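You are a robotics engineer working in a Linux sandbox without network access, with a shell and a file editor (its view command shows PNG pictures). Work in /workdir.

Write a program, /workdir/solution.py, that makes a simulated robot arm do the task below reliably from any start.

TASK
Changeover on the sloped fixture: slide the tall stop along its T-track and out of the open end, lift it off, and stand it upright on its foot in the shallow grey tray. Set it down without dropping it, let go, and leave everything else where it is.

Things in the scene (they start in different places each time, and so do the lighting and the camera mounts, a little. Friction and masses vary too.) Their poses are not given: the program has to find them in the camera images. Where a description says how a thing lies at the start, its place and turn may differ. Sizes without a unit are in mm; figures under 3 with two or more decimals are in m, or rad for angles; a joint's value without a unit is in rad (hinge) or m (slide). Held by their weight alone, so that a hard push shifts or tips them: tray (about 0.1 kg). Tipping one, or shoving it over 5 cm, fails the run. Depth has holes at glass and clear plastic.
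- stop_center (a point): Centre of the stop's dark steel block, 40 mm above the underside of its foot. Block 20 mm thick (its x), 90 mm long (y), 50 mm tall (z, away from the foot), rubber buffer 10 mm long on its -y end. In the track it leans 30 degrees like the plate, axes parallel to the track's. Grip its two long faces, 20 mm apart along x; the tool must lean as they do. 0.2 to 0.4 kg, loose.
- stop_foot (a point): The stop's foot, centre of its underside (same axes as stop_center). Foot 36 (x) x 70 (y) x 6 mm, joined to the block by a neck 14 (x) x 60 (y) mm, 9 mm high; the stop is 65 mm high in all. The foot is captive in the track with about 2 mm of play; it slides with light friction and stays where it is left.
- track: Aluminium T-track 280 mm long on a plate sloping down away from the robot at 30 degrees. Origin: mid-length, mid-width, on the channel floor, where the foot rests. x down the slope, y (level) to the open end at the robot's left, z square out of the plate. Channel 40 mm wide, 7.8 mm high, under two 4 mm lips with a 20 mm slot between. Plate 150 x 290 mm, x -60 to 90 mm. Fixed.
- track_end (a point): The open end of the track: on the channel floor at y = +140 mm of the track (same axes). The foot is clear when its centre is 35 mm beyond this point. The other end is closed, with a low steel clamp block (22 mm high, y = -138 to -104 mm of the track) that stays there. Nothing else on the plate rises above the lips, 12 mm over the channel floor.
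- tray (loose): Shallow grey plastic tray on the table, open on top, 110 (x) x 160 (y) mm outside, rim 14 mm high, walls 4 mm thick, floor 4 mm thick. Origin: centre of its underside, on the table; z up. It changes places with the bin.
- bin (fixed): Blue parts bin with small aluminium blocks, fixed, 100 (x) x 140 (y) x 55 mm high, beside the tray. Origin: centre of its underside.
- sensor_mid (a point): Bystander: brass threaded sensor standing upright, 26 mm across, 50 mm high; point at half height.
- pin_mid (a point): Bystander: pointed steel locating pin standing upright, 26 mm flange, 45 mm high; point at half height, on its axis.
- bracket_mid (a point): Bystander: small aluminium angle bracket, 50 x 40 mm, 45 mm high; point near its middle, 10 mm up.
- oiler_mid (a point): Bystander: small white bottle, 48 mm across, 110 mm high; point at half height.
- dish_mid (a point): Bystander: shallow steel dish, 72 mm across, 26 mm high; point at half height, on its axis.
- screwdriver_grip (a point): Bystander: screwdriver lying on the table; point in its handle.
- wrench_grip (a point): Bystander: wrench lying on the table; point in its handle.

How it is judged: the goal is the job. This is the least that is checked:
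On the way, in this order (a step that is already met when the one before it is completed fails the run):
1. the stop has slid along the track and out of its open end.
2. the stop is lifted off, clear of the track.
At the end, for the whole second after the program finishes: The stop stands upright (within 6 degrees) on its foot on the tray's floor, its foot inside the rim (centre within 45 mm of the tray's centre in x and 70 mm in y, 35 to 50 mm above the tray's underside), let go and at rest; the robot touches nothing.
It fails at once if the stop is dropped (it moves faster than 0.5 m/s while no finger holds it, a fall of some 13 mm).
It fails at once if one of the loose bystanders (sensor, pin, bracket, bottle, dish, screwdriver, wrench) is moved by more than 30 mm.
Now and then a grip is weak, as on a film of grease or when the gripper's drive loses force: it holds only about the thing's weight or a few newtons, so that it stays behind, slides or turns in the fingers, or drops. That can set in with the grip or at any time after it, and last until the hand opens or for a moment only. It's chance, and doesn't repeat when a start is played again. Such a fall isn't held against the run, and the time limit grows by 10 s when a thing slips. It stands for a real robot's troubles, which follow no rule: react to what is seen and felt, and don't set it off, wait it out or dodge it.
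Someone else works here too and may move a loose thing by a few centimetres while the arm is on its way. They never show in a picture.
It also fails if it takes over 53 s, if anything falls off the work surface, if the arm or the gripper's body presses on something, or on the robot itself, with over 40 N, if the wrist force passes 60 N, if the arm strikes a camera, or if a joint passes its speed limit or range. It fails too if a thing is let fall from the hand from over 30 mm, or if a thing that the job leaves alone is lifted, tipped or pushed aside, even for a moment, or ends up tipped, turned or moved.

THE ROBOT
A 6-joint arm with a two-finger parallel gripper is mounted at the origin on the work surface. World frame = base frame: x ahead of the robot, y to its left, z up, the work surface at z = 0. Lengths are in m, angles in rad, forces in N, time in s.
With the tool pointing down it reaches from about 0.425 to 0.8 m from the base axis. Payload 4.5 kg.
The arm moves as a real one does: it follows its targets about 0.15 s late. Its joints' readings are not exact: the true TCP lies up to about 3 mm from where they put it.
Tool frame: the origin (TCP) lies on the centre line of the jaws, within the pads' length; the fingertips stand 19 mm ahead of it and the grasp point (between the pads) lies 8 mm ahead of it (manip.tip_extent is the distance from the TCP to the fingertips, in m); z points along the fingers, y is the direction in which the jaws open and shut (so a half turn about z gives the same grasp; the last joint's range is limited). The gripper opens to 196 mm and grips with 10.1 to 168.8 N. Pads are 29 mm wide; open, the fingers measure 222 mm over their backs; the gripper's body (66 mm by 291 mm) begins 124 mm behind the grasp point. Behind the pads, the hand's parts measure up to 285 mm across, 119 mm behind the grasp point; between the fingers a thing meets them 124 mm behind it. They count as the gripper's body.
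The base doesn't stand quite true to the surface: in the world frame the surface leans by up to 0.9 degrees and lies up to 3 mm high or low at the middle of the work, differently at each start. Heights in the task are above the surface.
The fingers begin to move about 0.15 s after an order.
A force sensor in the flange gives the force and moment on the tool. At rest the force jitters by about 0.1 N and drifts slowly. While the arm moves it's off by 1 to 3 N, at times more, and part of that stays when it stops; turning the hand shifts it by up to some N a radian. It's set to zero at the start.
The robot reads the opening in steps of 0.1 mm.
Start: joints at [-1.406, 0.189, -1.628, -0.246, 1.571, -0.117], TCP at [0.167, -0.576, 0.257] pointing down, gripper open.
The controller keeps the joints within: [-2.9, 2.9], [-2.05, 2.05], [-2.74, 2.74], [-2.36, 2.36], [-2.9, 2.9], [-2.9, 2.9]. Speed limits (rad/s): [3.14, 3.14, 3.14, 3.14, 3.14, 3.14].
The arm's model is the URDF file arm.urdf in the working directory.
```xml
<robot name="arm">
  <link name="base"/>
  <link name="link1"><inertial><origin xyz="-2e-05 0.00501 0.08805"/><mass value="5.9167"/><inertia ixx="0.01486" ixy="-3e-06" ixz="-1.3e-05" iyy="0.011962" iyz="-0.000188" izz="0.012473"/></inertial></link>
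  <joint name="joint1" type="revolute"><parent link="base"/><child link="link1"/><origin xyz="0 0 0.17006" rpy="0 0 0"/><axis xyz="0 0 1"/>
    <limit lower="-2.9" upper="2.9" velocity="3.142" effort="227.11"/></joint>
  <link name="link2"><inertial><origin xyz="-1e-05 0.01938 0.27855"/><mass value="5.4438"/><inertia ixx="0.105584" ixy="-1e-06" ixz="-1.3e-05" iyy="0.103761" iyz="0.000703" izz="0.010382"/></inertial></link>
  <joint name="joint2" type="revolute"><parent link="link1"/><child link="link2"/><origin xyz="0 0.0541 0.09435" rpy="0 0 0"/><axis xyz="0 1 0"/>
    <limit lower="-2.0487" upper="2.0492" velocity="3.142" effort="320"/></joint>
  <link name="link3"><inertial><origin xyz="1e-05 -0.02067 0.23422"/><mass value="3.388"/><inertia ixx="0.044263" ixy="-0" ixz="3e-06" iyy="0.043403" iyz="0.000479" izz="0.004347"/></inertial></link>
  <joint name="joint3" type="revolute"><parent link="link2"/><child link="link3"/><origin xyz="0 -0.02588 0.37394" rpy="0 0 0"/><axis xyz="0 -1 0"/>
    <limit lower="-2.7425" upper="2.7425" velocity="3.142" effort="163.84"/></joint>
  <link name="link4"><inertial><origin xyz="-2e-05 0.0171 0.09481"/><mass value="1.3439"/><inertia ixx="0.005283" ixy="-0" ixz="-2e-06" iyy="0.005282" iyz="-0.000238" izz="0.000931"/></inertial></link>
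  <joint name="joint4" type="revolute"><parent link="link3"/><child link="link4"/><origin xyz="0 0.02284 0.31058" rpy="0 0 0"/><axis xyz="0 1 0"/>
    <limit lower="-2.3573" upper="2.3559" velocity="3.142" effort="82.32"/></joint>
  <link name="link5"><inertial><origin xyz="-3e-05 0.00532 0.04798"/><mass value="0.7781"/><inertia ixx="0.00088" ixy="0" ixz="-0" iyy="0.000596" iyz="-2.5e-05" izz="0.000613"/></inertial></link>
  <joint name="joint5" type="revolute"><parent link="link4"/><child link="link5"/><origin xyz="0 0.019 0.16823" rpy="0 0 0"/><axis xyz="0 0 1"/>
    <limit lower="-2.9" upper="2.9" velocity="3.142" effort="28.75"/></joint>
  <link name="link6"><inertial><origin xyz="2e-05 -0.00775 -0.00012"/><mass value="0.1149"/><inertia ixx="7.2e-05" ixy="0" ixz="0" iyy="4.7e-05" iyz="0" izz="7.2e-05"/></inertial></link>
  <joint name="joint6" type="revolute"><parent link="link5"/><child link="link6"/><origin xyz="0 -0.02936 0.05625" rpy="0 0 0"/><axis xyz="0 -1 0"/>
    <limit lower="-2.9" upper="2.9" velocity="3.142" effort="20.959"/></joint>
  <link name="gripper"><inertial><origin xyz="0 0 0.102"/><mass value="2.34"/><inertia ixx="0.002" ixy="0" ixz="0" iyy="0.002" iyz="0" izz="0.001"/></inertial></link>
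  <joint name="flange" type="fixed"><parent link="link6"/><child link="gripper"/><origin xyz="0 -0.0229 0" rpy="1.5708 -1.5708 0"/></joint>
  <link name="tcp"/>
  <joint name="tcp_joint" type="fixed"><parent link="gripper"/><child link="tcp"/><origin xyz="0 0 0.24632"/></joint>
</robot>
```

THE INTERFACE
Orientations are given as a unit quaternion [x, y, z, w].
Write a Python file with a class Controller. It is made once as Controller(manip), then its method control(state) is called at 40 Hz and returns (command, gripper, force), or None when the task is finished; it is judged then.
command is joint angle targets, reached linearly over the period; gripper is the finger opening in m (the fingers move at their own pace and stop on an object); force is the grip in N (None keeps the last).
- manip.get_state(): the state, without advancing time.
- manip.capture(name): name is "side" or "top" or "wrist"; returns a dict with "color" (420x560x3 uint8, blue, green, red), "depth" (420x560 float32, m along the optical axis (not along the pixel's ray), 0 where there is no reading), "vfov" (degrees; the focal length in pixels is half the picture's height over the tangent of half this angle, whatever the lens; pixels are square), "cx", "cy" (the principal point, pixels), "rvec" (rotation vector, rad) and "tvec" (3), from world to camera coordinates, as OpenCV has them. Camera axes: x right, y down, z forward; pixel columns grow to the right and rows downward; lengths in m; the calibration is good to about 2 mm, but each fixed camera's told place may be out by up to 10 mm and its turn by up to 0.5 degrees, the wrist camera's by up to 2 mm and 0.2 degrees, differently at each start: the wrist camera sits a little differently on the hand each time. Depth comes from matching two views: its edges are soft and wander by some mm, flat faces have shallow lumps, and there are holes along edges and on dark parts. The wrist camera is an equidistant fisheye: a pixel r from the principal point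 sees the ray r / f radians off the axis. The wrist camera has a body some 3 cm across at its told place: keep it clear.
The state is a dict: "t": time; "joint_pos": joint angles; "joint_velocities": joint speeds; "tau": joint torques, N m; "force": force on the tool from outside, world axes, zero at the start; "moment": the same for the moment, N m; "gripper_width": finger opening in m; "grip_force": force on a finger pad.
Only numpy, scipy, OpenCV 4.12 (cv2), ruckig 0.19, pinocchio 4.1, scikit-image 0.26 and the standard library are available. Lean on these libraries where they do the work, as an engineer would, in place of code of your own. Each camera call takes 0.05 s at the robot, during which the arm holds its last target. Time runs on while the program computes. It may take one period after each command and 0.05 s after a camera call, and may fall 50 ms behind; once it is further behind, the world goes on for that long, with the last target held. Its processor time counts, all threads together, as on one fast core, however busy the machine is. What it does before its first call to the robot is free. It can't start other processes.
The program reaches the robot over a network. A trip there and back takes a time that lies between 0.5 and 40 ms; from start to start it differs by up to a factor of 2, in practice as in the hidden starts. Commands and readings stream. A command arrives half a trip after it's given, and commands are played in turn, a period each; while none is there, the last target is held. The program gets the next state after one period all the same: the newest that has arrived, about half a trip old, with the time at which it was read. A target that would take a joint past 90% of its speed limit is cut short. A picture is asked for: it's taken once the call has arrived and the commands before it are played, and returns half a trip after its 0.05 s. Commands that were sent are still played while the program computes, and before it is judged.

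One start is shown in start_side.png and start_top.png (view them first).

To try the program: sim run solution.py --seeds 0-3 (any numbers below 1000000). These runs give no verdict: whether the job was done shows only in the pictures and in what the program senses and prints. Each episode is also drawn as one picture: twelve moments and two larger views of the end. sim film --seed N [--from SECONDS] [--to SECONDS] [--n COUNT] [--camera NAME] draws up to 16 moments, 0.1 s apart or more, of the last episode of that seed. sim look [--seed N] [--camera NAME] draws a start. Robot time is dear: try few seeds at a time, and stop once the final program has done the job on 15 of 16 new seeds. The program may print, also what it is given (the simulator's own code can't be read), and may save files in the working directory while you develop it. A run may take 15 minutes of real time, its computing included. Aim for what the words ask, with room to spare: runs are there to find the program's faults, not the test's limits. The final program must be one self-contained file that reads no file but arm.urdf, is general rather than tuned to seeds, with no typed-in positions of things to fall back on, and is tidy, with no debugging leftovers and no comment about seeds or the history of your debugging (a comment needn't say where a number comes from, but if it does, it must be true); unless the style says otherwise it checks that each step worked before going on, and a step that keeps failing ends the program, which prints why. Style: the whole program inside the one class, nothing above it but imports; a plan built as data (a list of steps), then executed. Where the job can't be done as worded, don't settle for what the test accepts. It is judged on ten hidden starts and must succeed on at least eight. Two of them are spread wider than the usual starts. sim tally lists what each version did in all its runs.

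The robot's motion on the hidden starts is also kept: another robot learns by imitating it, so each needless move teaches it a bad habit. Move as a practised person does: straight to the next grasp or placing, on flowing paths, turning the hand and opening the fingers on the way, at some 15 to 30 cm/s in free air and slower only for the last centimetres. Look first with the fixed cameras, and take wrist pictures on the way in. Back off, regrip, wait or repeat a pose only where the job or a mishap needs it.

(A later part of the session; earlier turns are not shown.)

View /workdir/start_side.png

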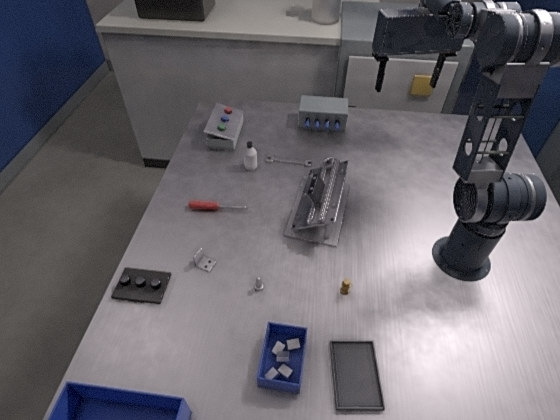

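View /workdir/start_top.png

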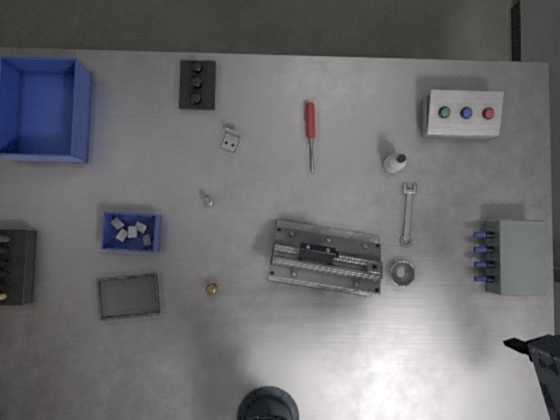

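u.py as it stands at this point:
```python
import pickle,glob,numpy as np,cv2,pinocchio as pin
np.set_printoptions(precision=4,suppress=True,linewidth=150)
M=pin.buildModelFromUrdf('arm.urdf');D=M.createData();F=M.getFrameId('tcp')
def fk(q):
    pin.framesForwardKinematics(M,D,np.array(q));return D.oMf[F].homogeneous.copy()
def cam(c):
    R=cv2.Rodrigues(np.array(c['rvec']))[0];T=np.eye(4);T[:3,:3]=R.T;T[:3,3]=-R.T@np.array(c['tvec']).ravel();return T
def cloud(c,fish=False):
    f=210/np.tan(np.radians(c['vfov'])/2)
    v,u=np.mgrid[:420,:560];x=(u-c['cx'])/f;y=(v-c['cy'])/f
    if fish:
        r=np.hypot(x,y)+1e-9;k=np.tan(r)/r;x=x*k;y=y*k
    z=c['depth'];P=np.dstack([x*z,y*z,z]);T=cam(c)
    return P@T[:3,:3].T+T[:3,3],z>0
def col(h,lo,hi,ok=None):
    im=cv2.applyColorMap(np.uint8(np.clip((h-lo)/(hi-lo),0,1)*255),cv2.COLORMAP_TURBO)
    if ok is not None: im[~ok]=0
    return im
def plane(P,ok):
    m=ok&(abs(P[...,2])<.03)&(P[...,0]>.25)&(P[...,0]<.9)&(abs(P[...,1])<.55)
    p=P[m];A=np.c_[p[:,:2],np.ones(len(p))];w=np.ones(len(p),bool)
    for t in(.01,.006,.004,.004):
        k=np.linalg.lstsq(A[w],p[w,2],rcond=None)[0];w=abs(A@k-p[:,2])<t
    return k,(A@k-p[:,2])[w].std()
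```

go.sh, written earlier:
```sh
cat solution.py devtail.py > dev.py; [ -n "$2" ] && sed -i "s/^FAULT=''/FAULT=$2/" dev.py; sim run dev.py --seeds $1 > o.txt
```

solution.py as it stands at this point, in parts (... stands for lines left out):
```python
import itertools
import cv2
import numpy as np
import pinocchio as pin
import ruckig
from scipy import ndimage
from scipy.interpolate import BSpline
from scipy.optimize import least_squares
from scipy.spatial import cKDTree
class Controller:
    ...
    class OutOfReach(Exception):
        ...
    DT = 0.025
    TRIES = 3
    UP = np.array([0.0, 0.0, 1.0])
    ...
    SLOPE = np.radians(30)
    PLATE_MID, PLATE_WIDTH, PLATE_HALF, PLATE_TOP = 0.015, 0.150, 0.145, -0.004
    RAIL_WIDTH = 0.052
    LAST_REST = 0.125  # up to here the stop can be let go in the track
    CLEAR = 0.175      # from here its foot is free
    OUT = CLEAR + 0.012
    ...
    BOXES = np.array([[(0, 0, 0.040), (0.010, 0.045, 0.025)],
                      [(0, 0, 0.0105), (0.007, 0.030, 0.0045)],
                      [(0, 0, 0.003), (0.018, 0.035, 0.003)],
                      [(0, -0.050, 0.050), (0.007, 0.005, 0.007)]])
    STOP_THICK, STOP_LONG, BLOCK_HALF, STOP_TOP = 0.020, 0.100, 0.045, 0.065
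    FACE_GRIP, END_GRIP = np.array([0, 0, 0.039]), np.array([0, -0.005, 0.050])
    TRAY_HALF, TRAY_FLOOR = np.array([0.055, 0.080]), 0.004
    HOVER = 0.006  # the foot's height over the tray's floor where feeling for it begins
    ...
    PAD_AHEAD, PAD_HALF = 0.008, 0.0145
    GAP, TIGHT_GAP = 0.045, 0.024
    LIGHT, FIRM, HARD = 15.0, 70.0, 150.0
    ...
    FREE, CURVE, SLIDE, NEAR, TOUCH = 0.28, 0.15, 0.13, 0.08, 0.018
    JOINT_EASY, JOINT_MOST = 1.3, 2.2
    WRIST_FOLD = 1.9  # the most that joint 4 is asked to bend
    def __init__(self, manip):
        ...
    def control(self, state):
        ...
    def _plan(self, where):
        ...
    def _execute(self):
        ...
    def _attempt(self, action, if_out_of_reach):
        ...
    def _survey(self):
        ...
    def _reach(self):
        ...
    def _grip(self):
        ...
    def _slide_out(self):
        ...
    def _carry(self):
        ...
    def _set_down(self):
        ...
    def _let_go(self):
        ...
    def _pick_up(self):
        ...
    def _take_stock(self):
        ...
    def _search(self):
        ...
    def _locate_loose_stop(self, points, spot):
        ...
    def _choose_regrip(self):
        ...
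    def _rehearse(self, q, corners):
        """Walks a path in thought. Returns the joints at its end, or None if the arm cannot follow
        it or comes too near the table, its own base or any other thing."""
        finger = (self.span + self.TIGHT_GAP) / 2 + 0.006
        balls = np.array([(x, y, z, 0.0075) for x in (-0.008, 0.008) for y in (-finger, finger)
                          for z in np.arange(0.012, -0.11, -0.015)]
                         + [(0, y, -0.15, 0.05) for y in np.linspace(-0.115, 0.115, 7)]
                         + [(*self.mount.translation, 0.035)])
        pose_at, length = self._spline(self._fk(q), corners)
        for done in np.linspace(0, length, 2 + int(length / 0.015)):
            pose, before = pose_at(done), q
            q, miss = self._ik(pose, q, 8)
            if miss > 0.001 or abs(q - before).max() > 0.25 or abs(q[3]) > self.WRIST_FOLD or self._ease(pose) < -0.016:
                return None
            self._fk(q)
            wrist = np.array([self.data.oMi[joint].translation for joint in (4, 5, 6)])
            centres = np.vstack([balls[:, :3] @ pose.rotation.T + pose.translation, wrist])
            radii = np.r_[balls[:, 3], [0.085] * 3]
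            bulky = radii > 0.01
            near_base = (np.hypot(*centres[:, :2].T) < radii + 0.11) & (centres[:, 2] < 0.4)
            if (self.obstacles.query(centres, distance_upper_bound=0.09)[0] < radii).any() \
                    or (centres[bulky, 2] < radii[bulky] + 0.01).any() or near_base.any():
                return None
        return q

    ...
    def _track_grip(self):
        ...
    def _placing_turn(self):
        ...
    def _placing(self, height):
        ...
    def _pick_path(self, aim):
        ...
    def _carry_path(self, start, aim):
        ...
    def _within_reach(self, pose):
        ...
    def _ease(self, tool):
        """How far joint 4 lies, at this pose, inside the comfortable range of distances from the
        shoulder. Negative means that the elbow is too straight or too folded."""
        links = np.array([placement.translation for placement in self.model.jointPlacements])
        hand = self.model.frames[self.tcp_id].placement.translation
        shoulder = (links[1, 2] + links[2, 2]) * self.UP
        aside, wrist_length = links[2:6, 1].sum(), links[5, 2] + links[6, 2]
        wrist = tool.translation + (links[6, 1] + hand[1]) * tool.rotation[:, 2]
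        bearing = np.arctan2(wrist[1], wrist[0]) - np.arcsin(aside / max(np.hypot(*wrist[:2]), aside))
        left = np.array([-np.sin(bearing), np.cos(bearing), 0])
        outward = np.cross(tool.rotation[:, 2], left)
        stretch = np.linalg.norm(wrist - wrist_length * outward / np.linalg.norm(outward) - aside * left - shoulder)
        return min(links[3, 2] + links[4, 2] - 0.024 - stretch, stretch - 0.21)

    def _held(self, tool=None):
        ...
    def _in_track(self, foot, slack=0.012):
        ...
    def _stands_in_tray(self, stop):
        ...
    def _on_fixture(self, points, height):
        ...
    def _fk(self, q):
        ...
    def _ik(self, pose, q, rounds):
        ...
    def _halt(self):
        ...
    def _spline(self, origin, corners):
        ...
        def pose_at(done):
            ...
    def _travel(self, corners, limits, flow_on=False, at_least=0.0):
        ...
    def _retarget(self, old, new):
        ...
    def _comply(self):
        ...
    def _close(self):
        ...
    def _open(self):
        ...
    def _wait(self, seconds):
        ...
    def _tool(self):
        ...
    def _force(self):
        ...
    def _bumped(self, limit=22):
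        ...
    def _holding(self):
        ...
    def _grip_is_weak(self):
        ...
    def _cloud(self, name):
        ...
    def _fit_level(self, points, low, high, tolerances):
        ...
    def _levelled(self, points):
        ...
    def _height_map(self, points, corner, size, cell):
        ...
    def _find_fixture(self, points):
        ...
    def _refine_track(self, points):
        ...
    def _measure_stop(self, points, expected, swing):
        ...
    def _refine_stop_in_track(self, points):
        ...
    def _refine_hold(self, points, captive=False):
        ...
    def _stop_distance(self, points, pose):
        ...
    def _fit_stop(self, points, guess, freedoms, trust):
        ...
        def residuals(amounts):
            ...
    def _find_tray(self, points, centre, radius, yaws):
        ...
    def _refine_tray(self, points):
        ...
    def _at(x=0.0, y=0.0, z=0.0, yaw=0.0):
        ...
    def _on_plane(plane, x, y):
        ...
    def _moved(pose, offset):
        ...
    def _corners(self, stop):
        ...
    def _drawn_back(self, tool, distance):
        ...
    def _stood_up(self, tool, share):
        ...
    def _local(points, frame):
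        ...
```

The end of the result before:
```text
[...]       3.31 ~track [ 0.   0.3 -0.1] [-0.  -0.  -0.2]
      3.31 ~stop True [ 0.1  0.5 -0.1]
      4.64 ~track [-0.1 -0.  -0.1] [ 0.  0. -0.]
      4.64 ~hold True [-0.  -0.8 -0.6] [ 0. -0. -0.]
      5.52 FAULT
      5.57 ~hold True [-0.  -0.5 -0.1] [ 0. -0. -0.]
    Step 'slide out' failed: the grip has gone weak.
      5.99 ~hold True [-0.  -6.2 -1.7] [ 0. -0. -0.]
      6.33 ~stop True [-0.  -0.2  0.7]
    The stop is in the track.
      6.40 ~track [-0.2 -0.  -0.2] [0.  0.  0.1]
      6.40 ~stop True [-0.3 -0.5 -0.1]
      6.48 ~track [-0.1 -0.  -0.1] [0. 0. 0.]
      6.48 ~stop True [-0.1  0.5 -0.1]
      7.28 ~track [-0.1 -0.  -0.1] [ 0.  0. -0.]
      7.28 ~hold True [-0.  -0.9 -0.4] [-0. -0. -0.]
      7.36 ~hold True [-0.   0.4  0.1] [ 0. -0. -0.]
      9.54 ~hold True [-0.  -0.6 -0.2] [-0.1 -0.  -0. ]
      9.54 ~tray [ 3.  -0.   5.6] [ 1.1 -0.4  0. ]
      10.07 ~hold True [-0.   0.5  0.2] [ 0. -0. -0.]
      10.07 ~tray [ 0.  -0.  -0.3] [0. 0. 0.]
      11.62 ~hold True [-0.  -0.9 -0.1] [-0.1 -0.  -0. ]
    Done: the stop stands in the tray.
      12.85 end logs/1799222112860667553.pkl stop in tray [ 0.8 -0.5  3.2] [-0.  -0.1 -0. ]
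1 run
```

```bash
cd /workdir; python3 - <<'E'
from u import *
L=pickle.load(open('logs/1799222082489038562.pkl','rb'))['log']
print([(round(float(l['t']),2),round(float(l['grip_force']))) for l in L if 5.4<l['t']<6.2])
E
awk 'length>112{print FILENAME": "FNR": "length}' solution.py; wc -l solution.py; sed -n 1,330p solution.py
```

```text
[(5.42, 69), (5.44, 69), (5.47, 69), (5.49, 53), (5.52, 34), (5.54, 29), (5.57, 28), (5.59, 27), (5.62, 27), (5.7, 27), (5.72, 27), (5.75, 27), (5.78, 27), (5.8, 27), (5.83, 27), (5.85, 27), (5.88, 27), (5.9, 27), (5.92, 27), (5.95, 27), (5.97, 27), (6.0, 27), (6.08, 27), (6.1, 70), (6.12, 70), (6.15, 70), (6.17, 70)]
solution.py: 455: 120
solution.py: 535: 116
941 solution.py
import itertools

import cv2
import numpy as np
import pinocchio as pin
import ruckig
from scipy import ndimage
from scipy.interpolate import BSpline
from scipy.optimize import least_squares
from scipy.spatial import cKDTree


class Controller:
    """Slides the stop out of its sloped T-track and stands it in the tray.

    A plan is a list of steps. Each step is a generator that yields once per control period and
    returns None if it worked, or else the reason why not. After a failed step the program looks
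    where the stop is and builds a new plan from there.

    Poses are pinocchio SE3s. The stop's frame has its origin under the middle of its foot, and
    self.hold is the TCP's pose in that frame. Units are m, rad, N and s.
    """

    class OutOfReach(Exception):
        """The arm cannot follow the path it is on."""

    DT = 0.025
    TRIES = 3
    UP = np.array([0.0, 0.0, 1.0])

    # The fixture, in the track's frame.
    SLOPE = np.radians(30)
    PLATE_MID, PLATE_WIDTH, PLATE_HALF, PLATE_TOP = 0.015, 0.150, 0.145, -0.004
    RAIL_WIDTH = 0.052
    LAST_REST = 0.125  # up to here the stop can be let go in the track
    CLEAR = 0.175      # from here its foot is free
    OUT = CLEAR + 0.012

    # The stop: block, neck, foot and buffer as boxes (centre, half sizes).
    BOXES = np.array([[(0, 0, 0.040), (0.010, 0.045, 0.025)],
                      [(0, 0, 0.0105), (0.007, 0.030, 0.0045)],
                      [(0, 0, 0.003), (0.018, 0.035, 0.003)],
                      [(0, -0.050, 0.050), (0.007, 0.005, 0.007)]])
    STOP_THICK, STOP_LONG, BLOCK_HALF, STOP_TOP = 0.020, 0.100, 0.045, 0.065
    FACE_GRIP, END_GRIP = np.array([0, 0, 0.039]), np.array([0, -0.005, 0.050])

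    TRAY_HALF, TRAY_FLOOR = np.array([0.055, 0.080]), 0.004
    HOVER = 0.006  # the foot's height over the tray's floor where feeling for it begins

    # The hand: grasp point ahead of the TCP, half a pad's width, room left in the open jaws.
    PAD_AHEAD, PAD_HALF = 0.008, 0.0145
    GAP, TIGHT_GAP = 0.045, 0.024
    LIGHT, FIRM, HARD = 15.0, 70.0, 150.0

    # Speeds.
    FREE, CURVE, SLIDE, NEAR, TOUCH = 0.28, 0.15, 0.13, 0.08, 0.018
    JOINT_EASY, JOINT_MOST = 1.3, 2.2

    WRIST_FOLD = 1.9  # the most that joint 4 is asked to bend

    def __init__(self, manip):
        self.manip = manip
        self.model = pin.buildModelFromUrdf("arm.urdf")
        self.data = self.model.createData()
        self.tcp_id = self.model.getFrameId("tcp")
        signs = np.array(list(itertools.product((-1, 1), repeat=3)))
        self.corners = (self.BOXES[:, :1] + signs * self.BOXES[:, 1:]).reshape(-1, 3)

        self.state = self.q = self.pose = self.opening = None
        self.grip_force, self.speed, self.shift = self.LIGHT, 0.0, np.zeros(6)
        self.rays, self.mount, self.tool_in_picture = {}, None, None
        self.scene, self.track, self.track_weight = {}, None, 0.0
        self.stop = self.tray = self.obstacles = None
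        self.hold, self.span, self.turn = None, self.STOP_THICK, 0.0
        self.regripped, self.unloaded = False, np.zeros(3)
        self.script = self._execute()

    def control(self, state):
        self.state = state
        try:
            next(self.script)
        except StopIteration:
            return None
        return self.q, self.opening, self.grip_force

    # ---------------------------------------------------------------- the plan

    def _plan(self, where):
        """The steps, as (name, action), that finish the job from where the stop is, or None."""
        take = [("reach", self._reach), ("grip", self._grip)]
        slide = [("slide out", self._slide_out)]
        place = [("carry", self._carry), ("set down", self._set_down), ("let go", self._let_go)]
        return {
            "not yet seen": [("survey", self._survey)] + take + slide + place,
            "in the track": take + slide + place,
            "held at the track's end": slide + place,
            "in the hand": place,
            "lying loose": [("pick up", self._pick_up)] + place,
            "standing in the tray": [],
        }.get(where)

    def _execute(self):
        self.q = np.array(self.state["joint_pos"])
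        self.pose, self.opening = self._fk(self.q), self.state["gripper_width"]
        steps, failures = self._plan("not yet seen"), []
        while steps:
            name, action = steps.pop(0)
            trouble = yield from self._attempt(action, "the path leaves the arm's reach")
            if trouble is None:
                continue
            print(f"Step '{name}' failed: {trouble}.")
            failures.append(name)
            if failures.count(name) >= self.TRIES:
                print(f"Giving up: '{name}' failed {self.TRIES} times.")
                return
            where = yield from self._attempt(self._take_stock, "out of the arm's reach")
            steps = self._plan(where)
            if steps is None:
                print(f"Giving up: the stop is {where}.")
                return
            print(f"The stop is {where}.")
        print("Done: the stop stands in the tray.")

    def _attempt(self, action, if_out_of_reach):
        try:
            return (yield from action())
        except self.OutOfReach:
            return if_out_of_reach

    # ---------------------------------------------------------------- the steps

    def _survey(self):
        """Finds the fixture, the stop and the tray with the fixed cameras."""
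        self._cloud("wrist")
        self.scene = {name: self._levelled(self._cloud(name)) for name in ("side", "top")}
        yield
        self.track = self._find_fixture(self.scene["top"])
        if self.track is None:
            return "no fixture in the top picture"
        x, y, z = self._local(self.scene["top"], self.track).T
        tall = y[(abs(x) < 0.03) & (abs(y) < 0.16) & (z > 0.035)]
        if len(tall) < 50:
            return "no stop in the track"
        self.stop = self.track * self._at(y=np.percentile(tall, [3, 97]).mean())
        for points in self.scene.values():
            self.tray = self._find_tray(points, np.array([0.55, 0.2]), 0.4, np.linspace(-0.6, 0.6, 13))
            if self.tray is not None:
                return None
        return "no tray in the fixed cameras' pictures"

    def _reach(self):
        """Swings in over the stop, correcting the aim from wrist pictures on the way."""
        self.hold, self.span, self.regripped = self._track_grip(), self.STOP_THICK, False
        self.turn = self._placing_turn()
        self.opening, self.grip_force = self.span + self.GAP, self.LIGHT
        aim = self.stop * self.hold
        above = self.stop.rotation[:, 2]
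        away = self.pose.translation - aim.translation
        if (abs(away @ self.stop.rotation)[::2] < 0.012).all():
            path = [aim]  # the fingers already straddle the track
        else:
            away -= above * (away @ above)
            away *= 0.14 / max(np.linalg.norm(away), 0.56)
            path = [self._within_reach(self._moved(aim, 0.125 * above + away)),
                    self._within_reach(self._moved(aim, 0.10 * above)), aim]
        looks, seen = [0.105, 0.06], False
        if self.hold.rotation[1, 2] > 0.25:
            looks.insert(0, 0.19)  # pitched forward, the camera loses the closed end early
        for left in self._travel(path, [(0.13, self.FREE), (0.04, self.CURVE), (0, self.NEAR)]):
            yield
            if self._bumped():
                return "the hand met something"
            if looks and left < looks[0]:
                looks.pop(0)
                points = self._cloud("wrist")
                self._refine_track(points)
                seen |= self._refine_stop_in_track(points)
                self._retarget(aim, self.stop * self.hold)
                if not looks and not (seen and self.track_weight):
                    return "the wrist camera does not show the stop in the track"
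        return None

    def _grip(self):
        """Closes on the captive stop and notes how it sits in the fingers."""
        if not (yield from self._close()):
            return "the fingers did not close on the stop"
        points = self._cloud("wrist")
        self._refine_track(points)
        if not self._refine_hold(points, captive=True):
            return "the stop is not seen in the fingers"
        return None

    def _slide_out(self):
        """Draws the stop along the track, yielding to the channel, until its foot is clear."""
        _, along, above = self.track.rotation.T
        run = self.OUT - self._local(self._held().translation, self.track)[1]
        path = [self._moved(self.pose, 0.0008 * above + share * run * along) for share in (0.05, 1)]
        gripped, checked, weak = self.hold, False, 0.0
        for left in self._travel(path, [(0, self.SLIDE)], flow_on=True):
            self._comply()
            yield
            if not self._holding():
                return "the stop slipped out of the fingers"
            if self._bumped(30):
                return "the stop jams in the track"
            weak = weak + self.DT if self._grip_is_weak() else 0.0
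            if weak > (0.0 if checked else 0.15):
                return "the grip has gone weak"
            if not checked and left < self.OUT - self.LAST_REST + 0.005:
                checked = True
                if not self._refine_hold(self._cloud("wrist"), captive=True):
                    return "the stop stayed behind"
                slip = self.hold.translation[1] - gripped.translation[1]
                if abs(slip) > 0.006:
                    return "the stop slides in the fingers"
                self.shift[:3] += max(slip, 0.0) * along
        return None

    def _carry(self):
        """Lifts the stop off and rights it on the way to just above the tray's floor."""
        aim = self._placing(self.HOVER)
        limits = [(0.11, self.FREE), (0.03, self.CURVE), (0.003, self.NEAR), (0, self.TOUCH)]
        looks, slipping = [0.12, 0.05], False
        for left in self._travel(self._carry_path(self.pose, aim), limits, flow_on=True):
            yield
            if not self._holding():
                return "the stop slipped out of the fingers"
            if self._bumped(14 if left < 0.05 else 22):
                return "the stop met something"
            if self._grip_is_weak():
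                self.grip_force, slipping = self.HARD, True
            elif slipping:
                slipping, looks = False, looks or [left + 0.01]
            if looks and left < looks[0]:
                looks.pop(0)
                points = self._cloud("wrist")
                self._refine_hold(points)
                self._refine_tray(points)
                if self._ease(self._placing(0.0)) < -0.04:
                    return "the stop cannot be stood up as it now sits in the fingers"
                self._retarget(aim, self._placing(self.HOVER))
        return None

    def _set_down(self):
        """Lowers the stop until the floor is felt, and checks that it stands there."""
        lightest, felt = self._force()[2], False
        for _ in self._travel([self._placing(-0.005)], [(0, self.TOUCH)]):
            yield
            lightest = min(lightest, self._force()[2])
            low = self._local(self._held(self._tool()).translation, self.tray)[2] < self.TRAY_FLOOR + 0.003
            if self._force()[2] - lightest > (4.5 if low else 8):
                felt = True
                break
        self._halt()
        yield
        if not self._holding():
            return "the stop slipped out of the fingers"
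        seen = self._refine_hold(self._cloud("wrist"))
        self.stop = self._held(self._tool())
        if not (self._stands_in_tray(self.stop) and (seen or felt)):
            return "the stop does not rest squarely on the tray's floor"
        return None

    def _let_go(self):
        """Opens, draws the hand back and checks that the stop stays standing."""
        if not (yield from self._open()):
            return "the fingers did not open"
        for _ in self._travel([self._drawn_back(self.pose, 0.075)], [(0, 0.2)]):
            yield
        yield from self._wait(0.1)
        x, y, z = self._local(self._cloud("wrist"), self.stop).T
        top = z[(abs(x) < 0.006) & (abs(y) < 0.035) & (z > -0.02) & (z < 0.08)]
        if len(top) < 30 or np.mean(abs(top - self.STOP_TOP) < 0.005) < 0.5:
            return "the stop is not standing where it was left"
        return None

    def _pick_up(self):
        """Takes a fallen stop with the grip chosen for it."""
        self.opening, self.grip_force = self.span + self.TIGHT_GAP, self.LIGHT
        path = self._pick_path(self.stop * self.hold)
        for _ in self._travel(path, [(0.05, 0.2), (0.01, self.NEAR), (0, 0.03)]):
            yield
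            if self._bumped():
                return "the hand met something"
        if not (yield from self._close()):
            return "the fingers did not close on the stop"
        self._refine_hold(self._cloud("wrist"))
        return None

    # ---------------------------------------------------------------- after a mishap

    def _take_stock(self):
        """Stops and finds out where the stop is. Returns it in words, as _plan takes them."""
        if self.tray is None:
            return "not yet seen"
        self._halt()
        yield from self._wait(0.3)
        if self._holding():
            captive = self._in_track(self._held(self._tool()).translation)
            self._refine_hold(self._cloud("wrist"), captive)
            self.stop = self._held(self._tool())
            if not self._in_track(self.stop.translation):
                self.turn = self.turn if self.regripped else self._placing_turn()
                return "in the hand"
            y = self._local(self.stop.translation, self.track)[1]
            if y > self.LAST_REST:
                weak = self._grip_is_weak()
                safe = self.track * self._at(y=self.LAST_REST - 0.01 if weak else y)
                for _ in self._travel([safe * self.hold], [(0, 0.04)]):
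                    yield
                    if self._bumped():
                        self._halt()
                        return "caught on the track's end"
                if not weak:
                    return "held at the track's end"
        yield from self._open()
        if self._refine_stop_in_track(self._cloud("wrist")):
            return "in the track"

        rise = max(0.22 - self.pose.translation[2], 0.02)
        for _ in self._travel([self._within_reach(self._moved(self.pose, rise * self.UP))], [(0, 0.2)]):
            yield
        yield from self._wait(0.2)
        spot = self._search()
        if spot is None:
            return "nowhere to be seen"
        if self._in_track(spot - 0.05 * self.track.rotation[:, 2], 0.025):
            self.stop = self.track * self._at(y=self._local(spot, self.track)[1])
            return "in the track"
```

```bash
cd /workdir; python3 - <<'E'
s=open('solution.py').read()
def R(a,b,n=1):
    global s
    assert s.count(a)==n,(s.count(a),a)
    s=s.replace(a,b)
R('''            if miss > 0.001 or abs(q - before).max() > 0.25 or abs(q[3]) > self.WRIST_FOLD or self._ease(pose) < -0.016:
''','''            strained = abs(q[3]) > self.WRIST_FOLD or self._ease(pose) < -0.016
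            if strained or miss > 0.001 or abs(q - before).max() > 0.25:
''')
R('''        stretch = np.linalg.norm(wrist - wrist_length * outward / np.linalg.norm(outward) - aside * left - shoulder)
''','''        joint4 = wrist - wrist_length * outward / np.linalg.norm(outward)
        stretch = np.linalg.norm(joint4 - aside * left - shoulder)
''')
R("    # Speeds.\n","    # Speeds of the tool, and of the joints.\n")
open('solution.py','w').write(s)
E
sim run solution.py --seeds 100-107 > f1.txt; grep -v printed f1.txt
```

```text
seed 100: ran (12.52 s, 0.17 s of it while the program computed)
  peaks (forces smoothed over 0.04 s; joint_speed as a share of its limit): {'wrist_N': 7.45, 'joint_speed': 0.34}
    Done: the stop stands in the tray.
seed 101: ran (12.84 s, 0.11 s of it while the program computed)
  peaks (forces smoothed over 0.04 s; joint_speed as a share of its limit): {'wrist_N': 9.08, 'joint_speed': 0.47}
    Done: the stop stands in the tray.
seed 102: ran (12.24 s, 0.1 s of it while the program computed)
  peaks (forces smoothed over 0.04 s; joint_speed as a share of its limit): {'wrist_N': 8.42, 'joint_speed': 0.3}; upsets: ['tray was moved 26 mm at 7.2 s']
    Done: the stop stands in the tray.
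seed 103: ran (13.63 s, 0.1 s of it while the program computed)
  peaks (forces smoothed over 0.04 s; joint_speed as a share of its limit): {'wrist_N': 9.97, 'joint_speed': 0.36}; upsets: ['tray was moved 18 mm at 8.5 s']
    Done: the stop stands in the tray.
seed 104: ran (12.96 s, 0.14 s of it while the program computed)
  peaks (forces smoothed over 0.04 s; joint_speed as a share of its limit): {'wrist_N': 8.18, 'joint_speed': 0.45}
    Done: the stop stands in the tray.
seed 105: ran (12.64 s, 0.08 s of it while the program computed)
  peaks (forces smoothed over 0.04 s; joint_speed as a share of its limit): {'wrist_N': 8.38, 'joint_speed': 0.4}; upsets: ['tray was moved 29 mm at 8.1 s']
    Done: the stop stands in the tray.
seed 106: ran (12.67 s, 0.11 s of it while the program computed)
  peaks (forces smoothed over 0.04 s; joint_speed as a share of its limit): {'wrist_N': 9.9, 'joint_speed': 0.26}
    Done: the stop stands in the tray.
seed 107: ran (12.67 s, 0.08 s of it while the program computed)
  peaks (forces smoothed over 0.04 s; joint_speed as a share of its limit): {'wrist_N': 8.8, 'joint_speed': 0.32}
    Done: the stop stands in the tray.
seed 100 drawn, picture: /workdir/pics/film_69_100.png
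seed 101 drawn, picture: /workdir/pics/film_69_101.png
seed 102 drawn, picture: /workdir/pics/film_69_102.png
seed 103 drawn, picture: /workdir/pics/film_69_103.png
seed 104 drawn, picture: /workdir/pics/film_69_104.png
seed 105 drawn, picture: /workdir/pics/film_69_105.png
seed 106 drawn, picture: /workdir/pics/film_69_106.png
seed 107 drawn, picture: /workdir/pics/film_69_107.png
8 run
```

```bash
cd /workdir; sim run solution.py --seeds 108-115 > f2.txt; grep -vE 'printed|drawn' f2.txt; python3 - <<'E'
import cv2,re,numpy as np
for n,f in (('a','f1.txt'),('b','f2.txt')):
    ims=[]
    for p in re.findall(r'picture: (\S+)',open(f).read()):
        im=cv2.imread(p)[675:];w=im[60:290,150:450];t=im[:,600:][50:400]
        ims.append(np.hstack([cv2.resize(w,(390,300)),cv2.resize(t,(514,300))]))
    cv2.imwrite(n+'.png',np.vstack([np.hstack(ims[i:i+2]) for i in range(0,8,2)]))
E
```

View /workdir/a.png

View /workdir/b.png

```text
seed 108: ran (12.08 s, 0.09 s of it while the program computed)
  peaks (forces smoothed over 0.04 s; joint_speed as a share of its limit): {'wrist_N': 9.57, 'joint_speed': 0.38}; upsets: ['tray was moved 27 mm at 7.2 s']
    Done: the stop stands in the tray.
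seed 109: ran (13.01 s, 0.1 s of it while the program computed)
  peaks (forces smoothed over 0.04 s; joint_speed as a share of its limit): {'wrist_N': 8.4, 'joint_speed': 0.56}
    Done: the stop stands in the tray.
seed 110: ran (12.47 s, 0.09 s of it while the program computed)
  peaks (forces smoothed over 0.04 s; joint_speed as a share of its limit): {'wrist_N': 7.55, 'joint_speed': 0.55}
    Done: the stop stands in the tray.
seed 111: ran (12.77 s, 0.11 s of it while the program computed)
  peaks (forces smoothed over 0.04 s; joint_speed as a share of its limit): {'wrist_N': 6.85, 'joint_speed': 0.36}
    Done: the stop stands in the tray.
seed 112: ran (12.23 s, 0.1 s of it while the program computed)
  peaks (forces smoothed over 0.04 s; joint_speed as a share of its limit): {'wrist_N': 10.53, 'joint_speed': 0.38}
    Done: the stop stands in the tray.
seed 113: ran (14.49 s, 0.1 s of it while the program computed)
  peaks (forces smoothed over 0.04 s; joint_speed as a share of its limit): {'wrist_N': 10.32, 'joint_speed': 0.35}
    Step 'slide out' failed: the grip has gone weak.
    The stop is in the track.
    Done: the stop stands in the tray.
seed 114: ran (12.45 s, 0.12 s of it while the program computed)
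  peaks (forces smoothed over 0.04 s; joint_speed as a share of its limit): {'wrist_N': 10.1, 'joint_speed': 0.26}
    Done: the stop stands in the tray.
seed 115: ran (13.0 s, 0.1 s of it while the program computed)
  peaks (forces smoothed over 0.04 s; joint_speed as a share of its limit): {'wrist_N': 10.92, 'joint_speed': 0.42}
    Done: the stop stands in the tray.
8 run
```

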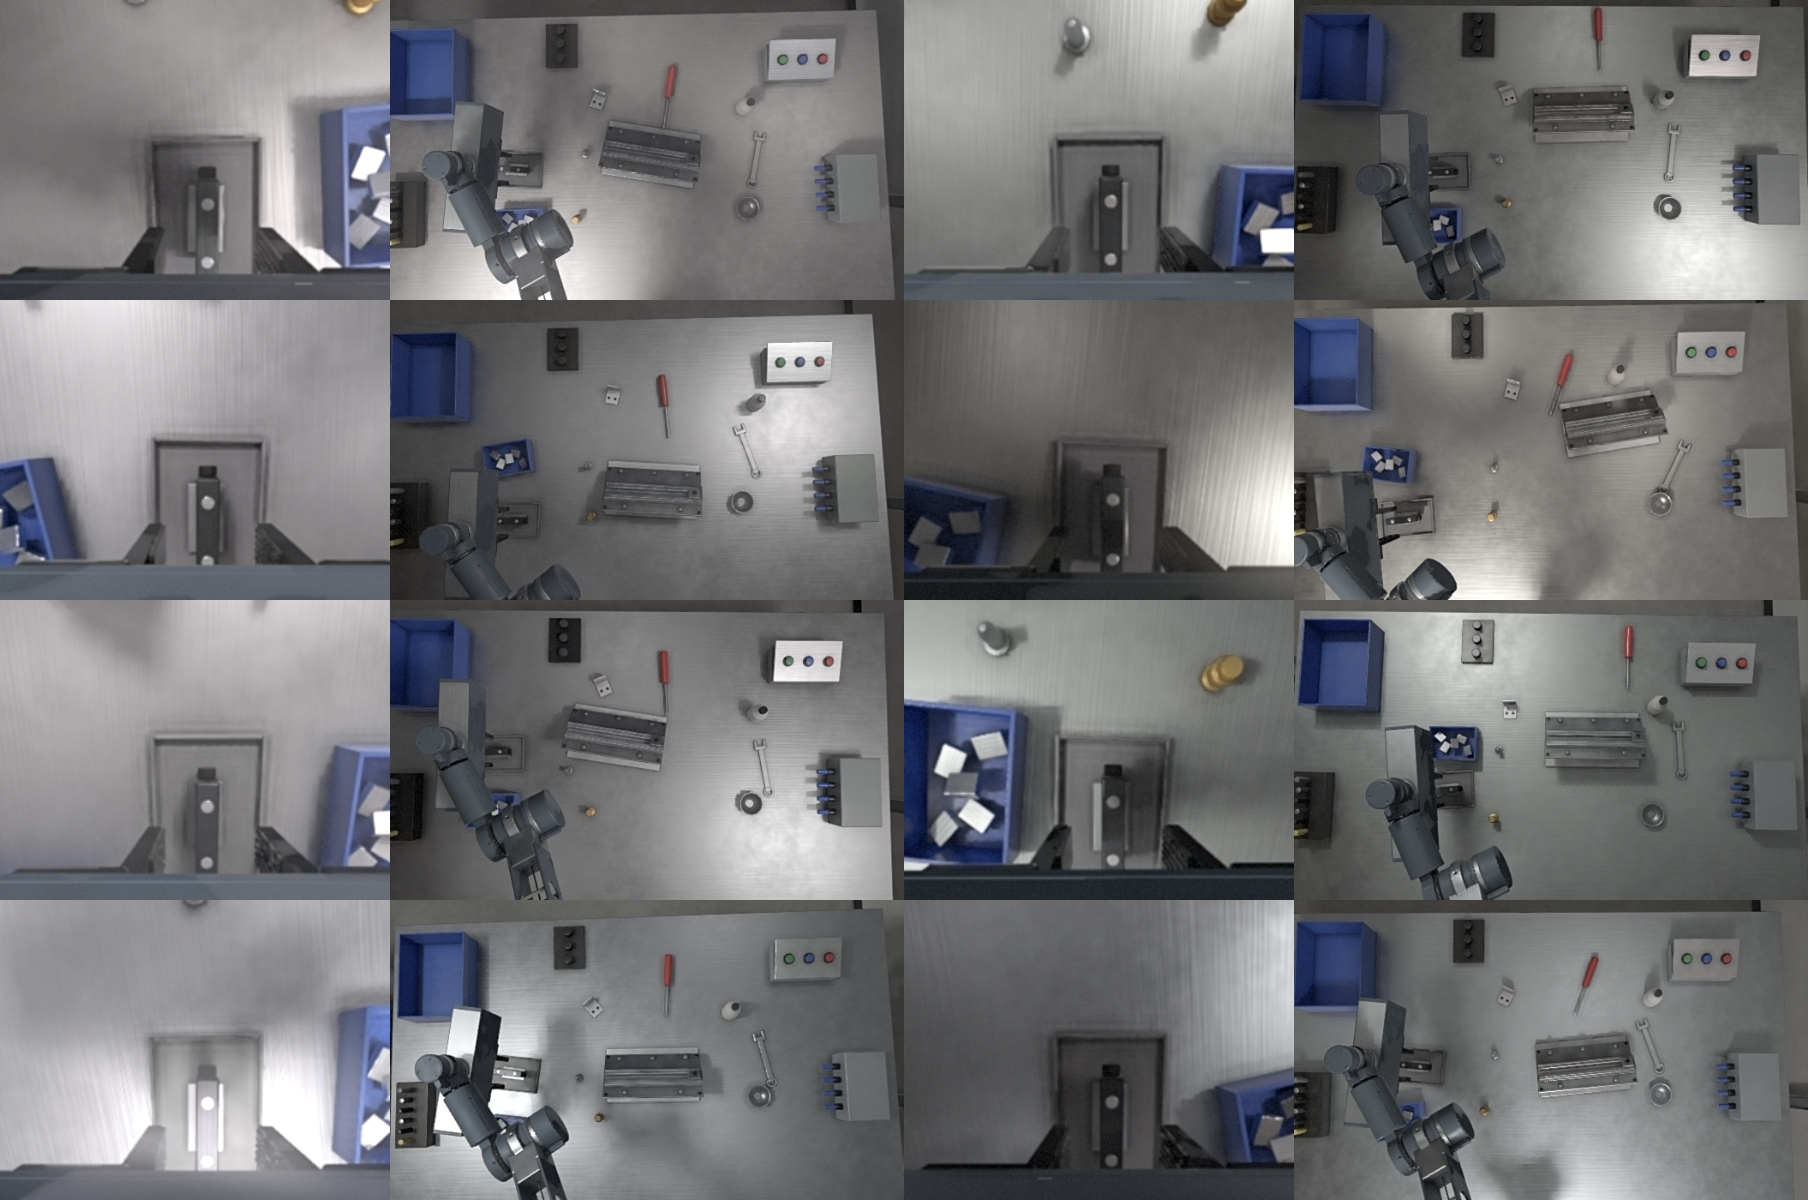

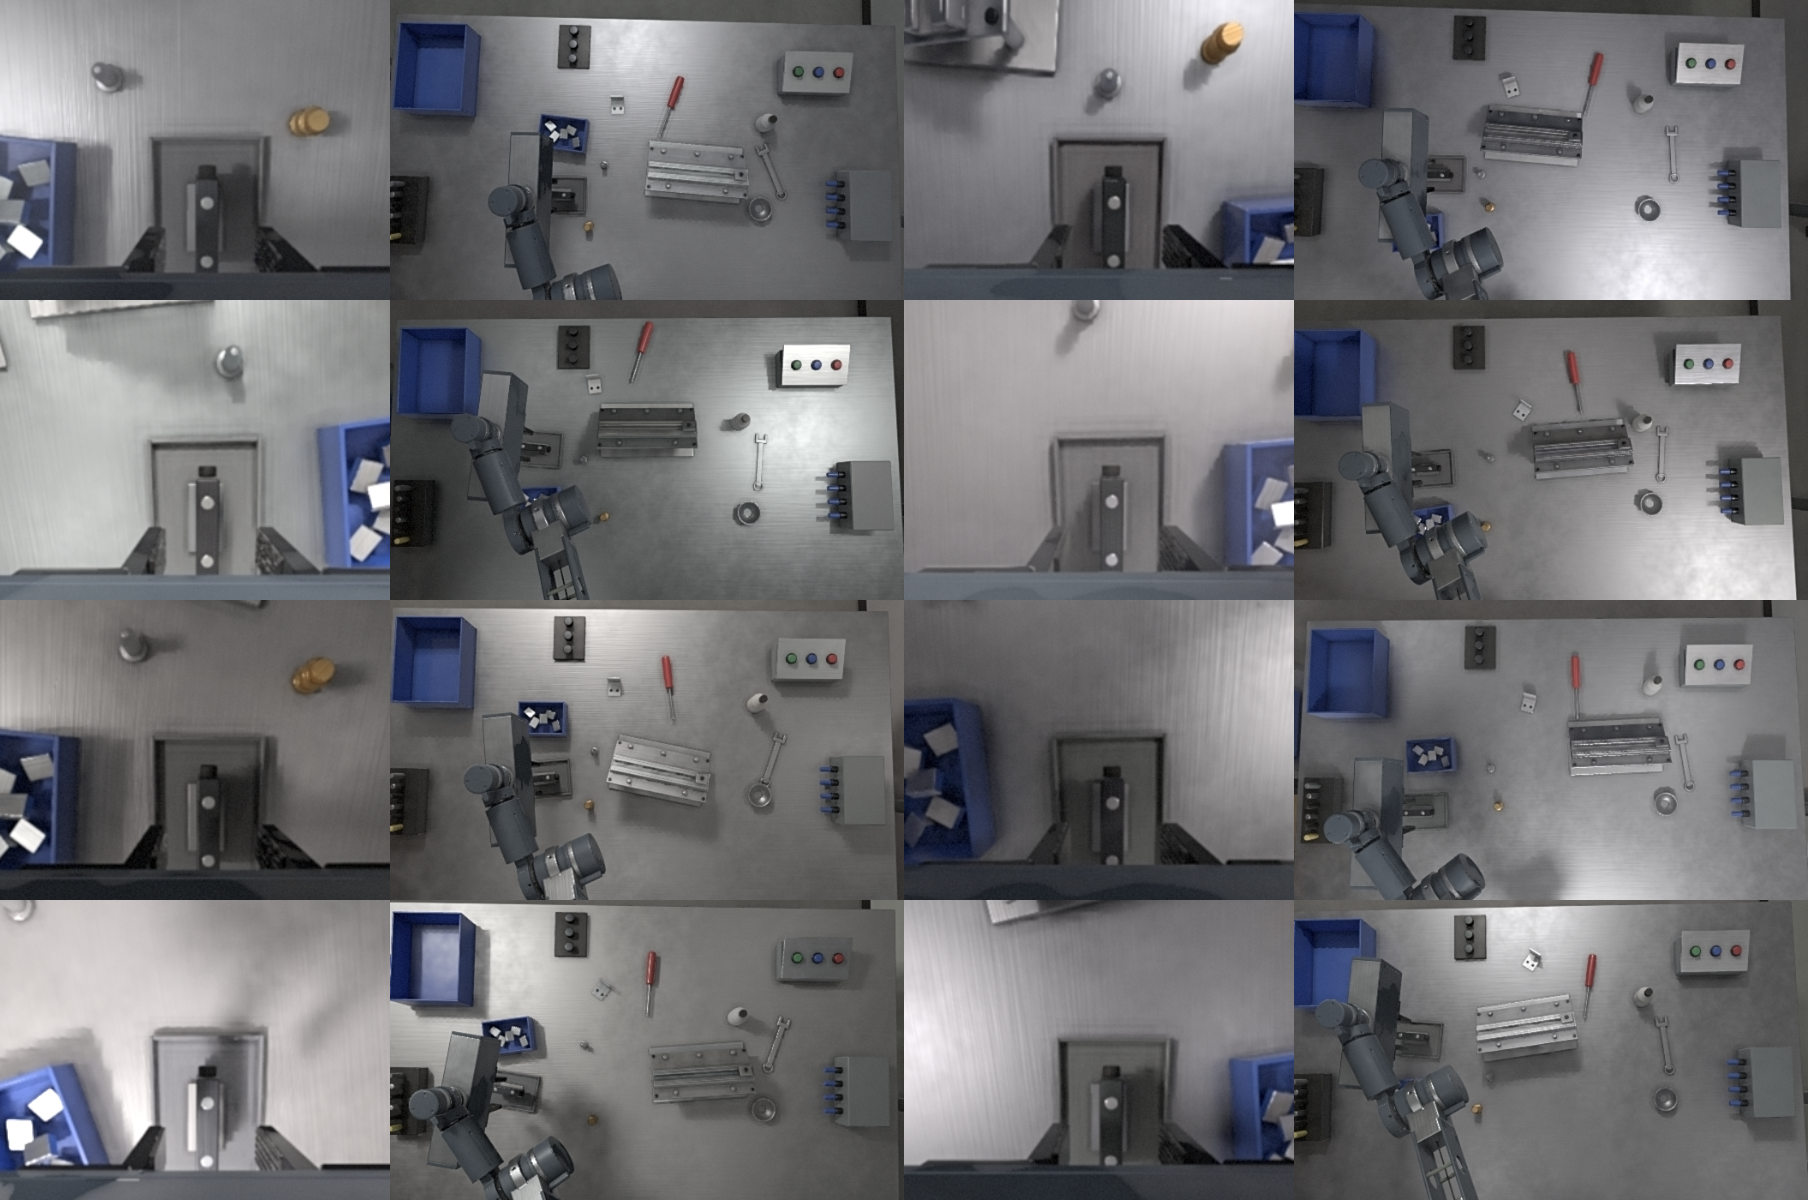

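```bash
cd /workdir; sim tally | cut -c1-220 | tail -40; mkdir -p dev && mv cap*.py v*.py t?.py u.py pl.py kin.py dev.py devtail.py go.sh o.txt f?.txt ?.png data logs dev/; rm -rf __pycache__; ls; grep -n -i "seed\|debug" solution.py
```

```text
versions 1-7: 44 runs
version 8, dev.py: 1 runs, on seeds 3; peak wrist force 7 N, highest fall 44 mm, largest shift of a thing to be left alone 0 mm
version 9, dev.py: 3 runs, on seeds 0-2; peak wrist force 9 N, highest fall 70 mm, largest shift of a thing to be left alone 148 mm
version 10, dev.py: 3 runs, on seeds 0,4-5; peak wrist force 29 N, highest fall 75 mm, largest shift of a thing to be left alone 0 mm
version 11, dev.py: 1 runs, on seeds 4; peak wrist force 10 N, highest fall 75 mm, largest shift of a thing to be left alone 0 mm
version 12, dev.py: 1 runs, on seeds 6; peak wrist force 8 N, highest fall 0 mm, largest shift of a thing to be left alone 0 mm
version 13, dev.py: 2 runs, on seeds 6-7; peak wrist force 60 N, highest fall 52 mm, largest shift of a thing to be left alone 0 mm
version 14, dev.py: 1 runs, on seeds 21; peak wrist force 6 N, highest fall 0 mm, largest shift of a thing to be left alone 0 mm
version 15, dev.py: 1 runs, on seeds 7; peak wrist force 11 N, highest fall 0 mm, largest shift of a thing to be left alone 0 mm
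version 16, dev.py: 1 runs, on seeds 7; peak wrist force 63 N, highest fall 0 mm, largest shift of a thing to be left alone 0 mm
version 17, dev.py: 2 runs, on seeds 7,9; peak wrist force 9 N, highest fall 0 mm, largest shift of a thing to be left alone 0 mm
version 18, dev.py: 1 runs, on seeds 7; peak wrist force 11 N, highest fall 0 mm, largest shift of a thing to be left alone 0 mm
version 19, solution.py as it stands: 16 runs, on seeds 100-115; peak wrist force 11 N, highest fall 0 mm, largest shift of a thing to be left alone 0 mm
arm.urdf
dev
pics
solution.py
start_side.png
start_top.png
```

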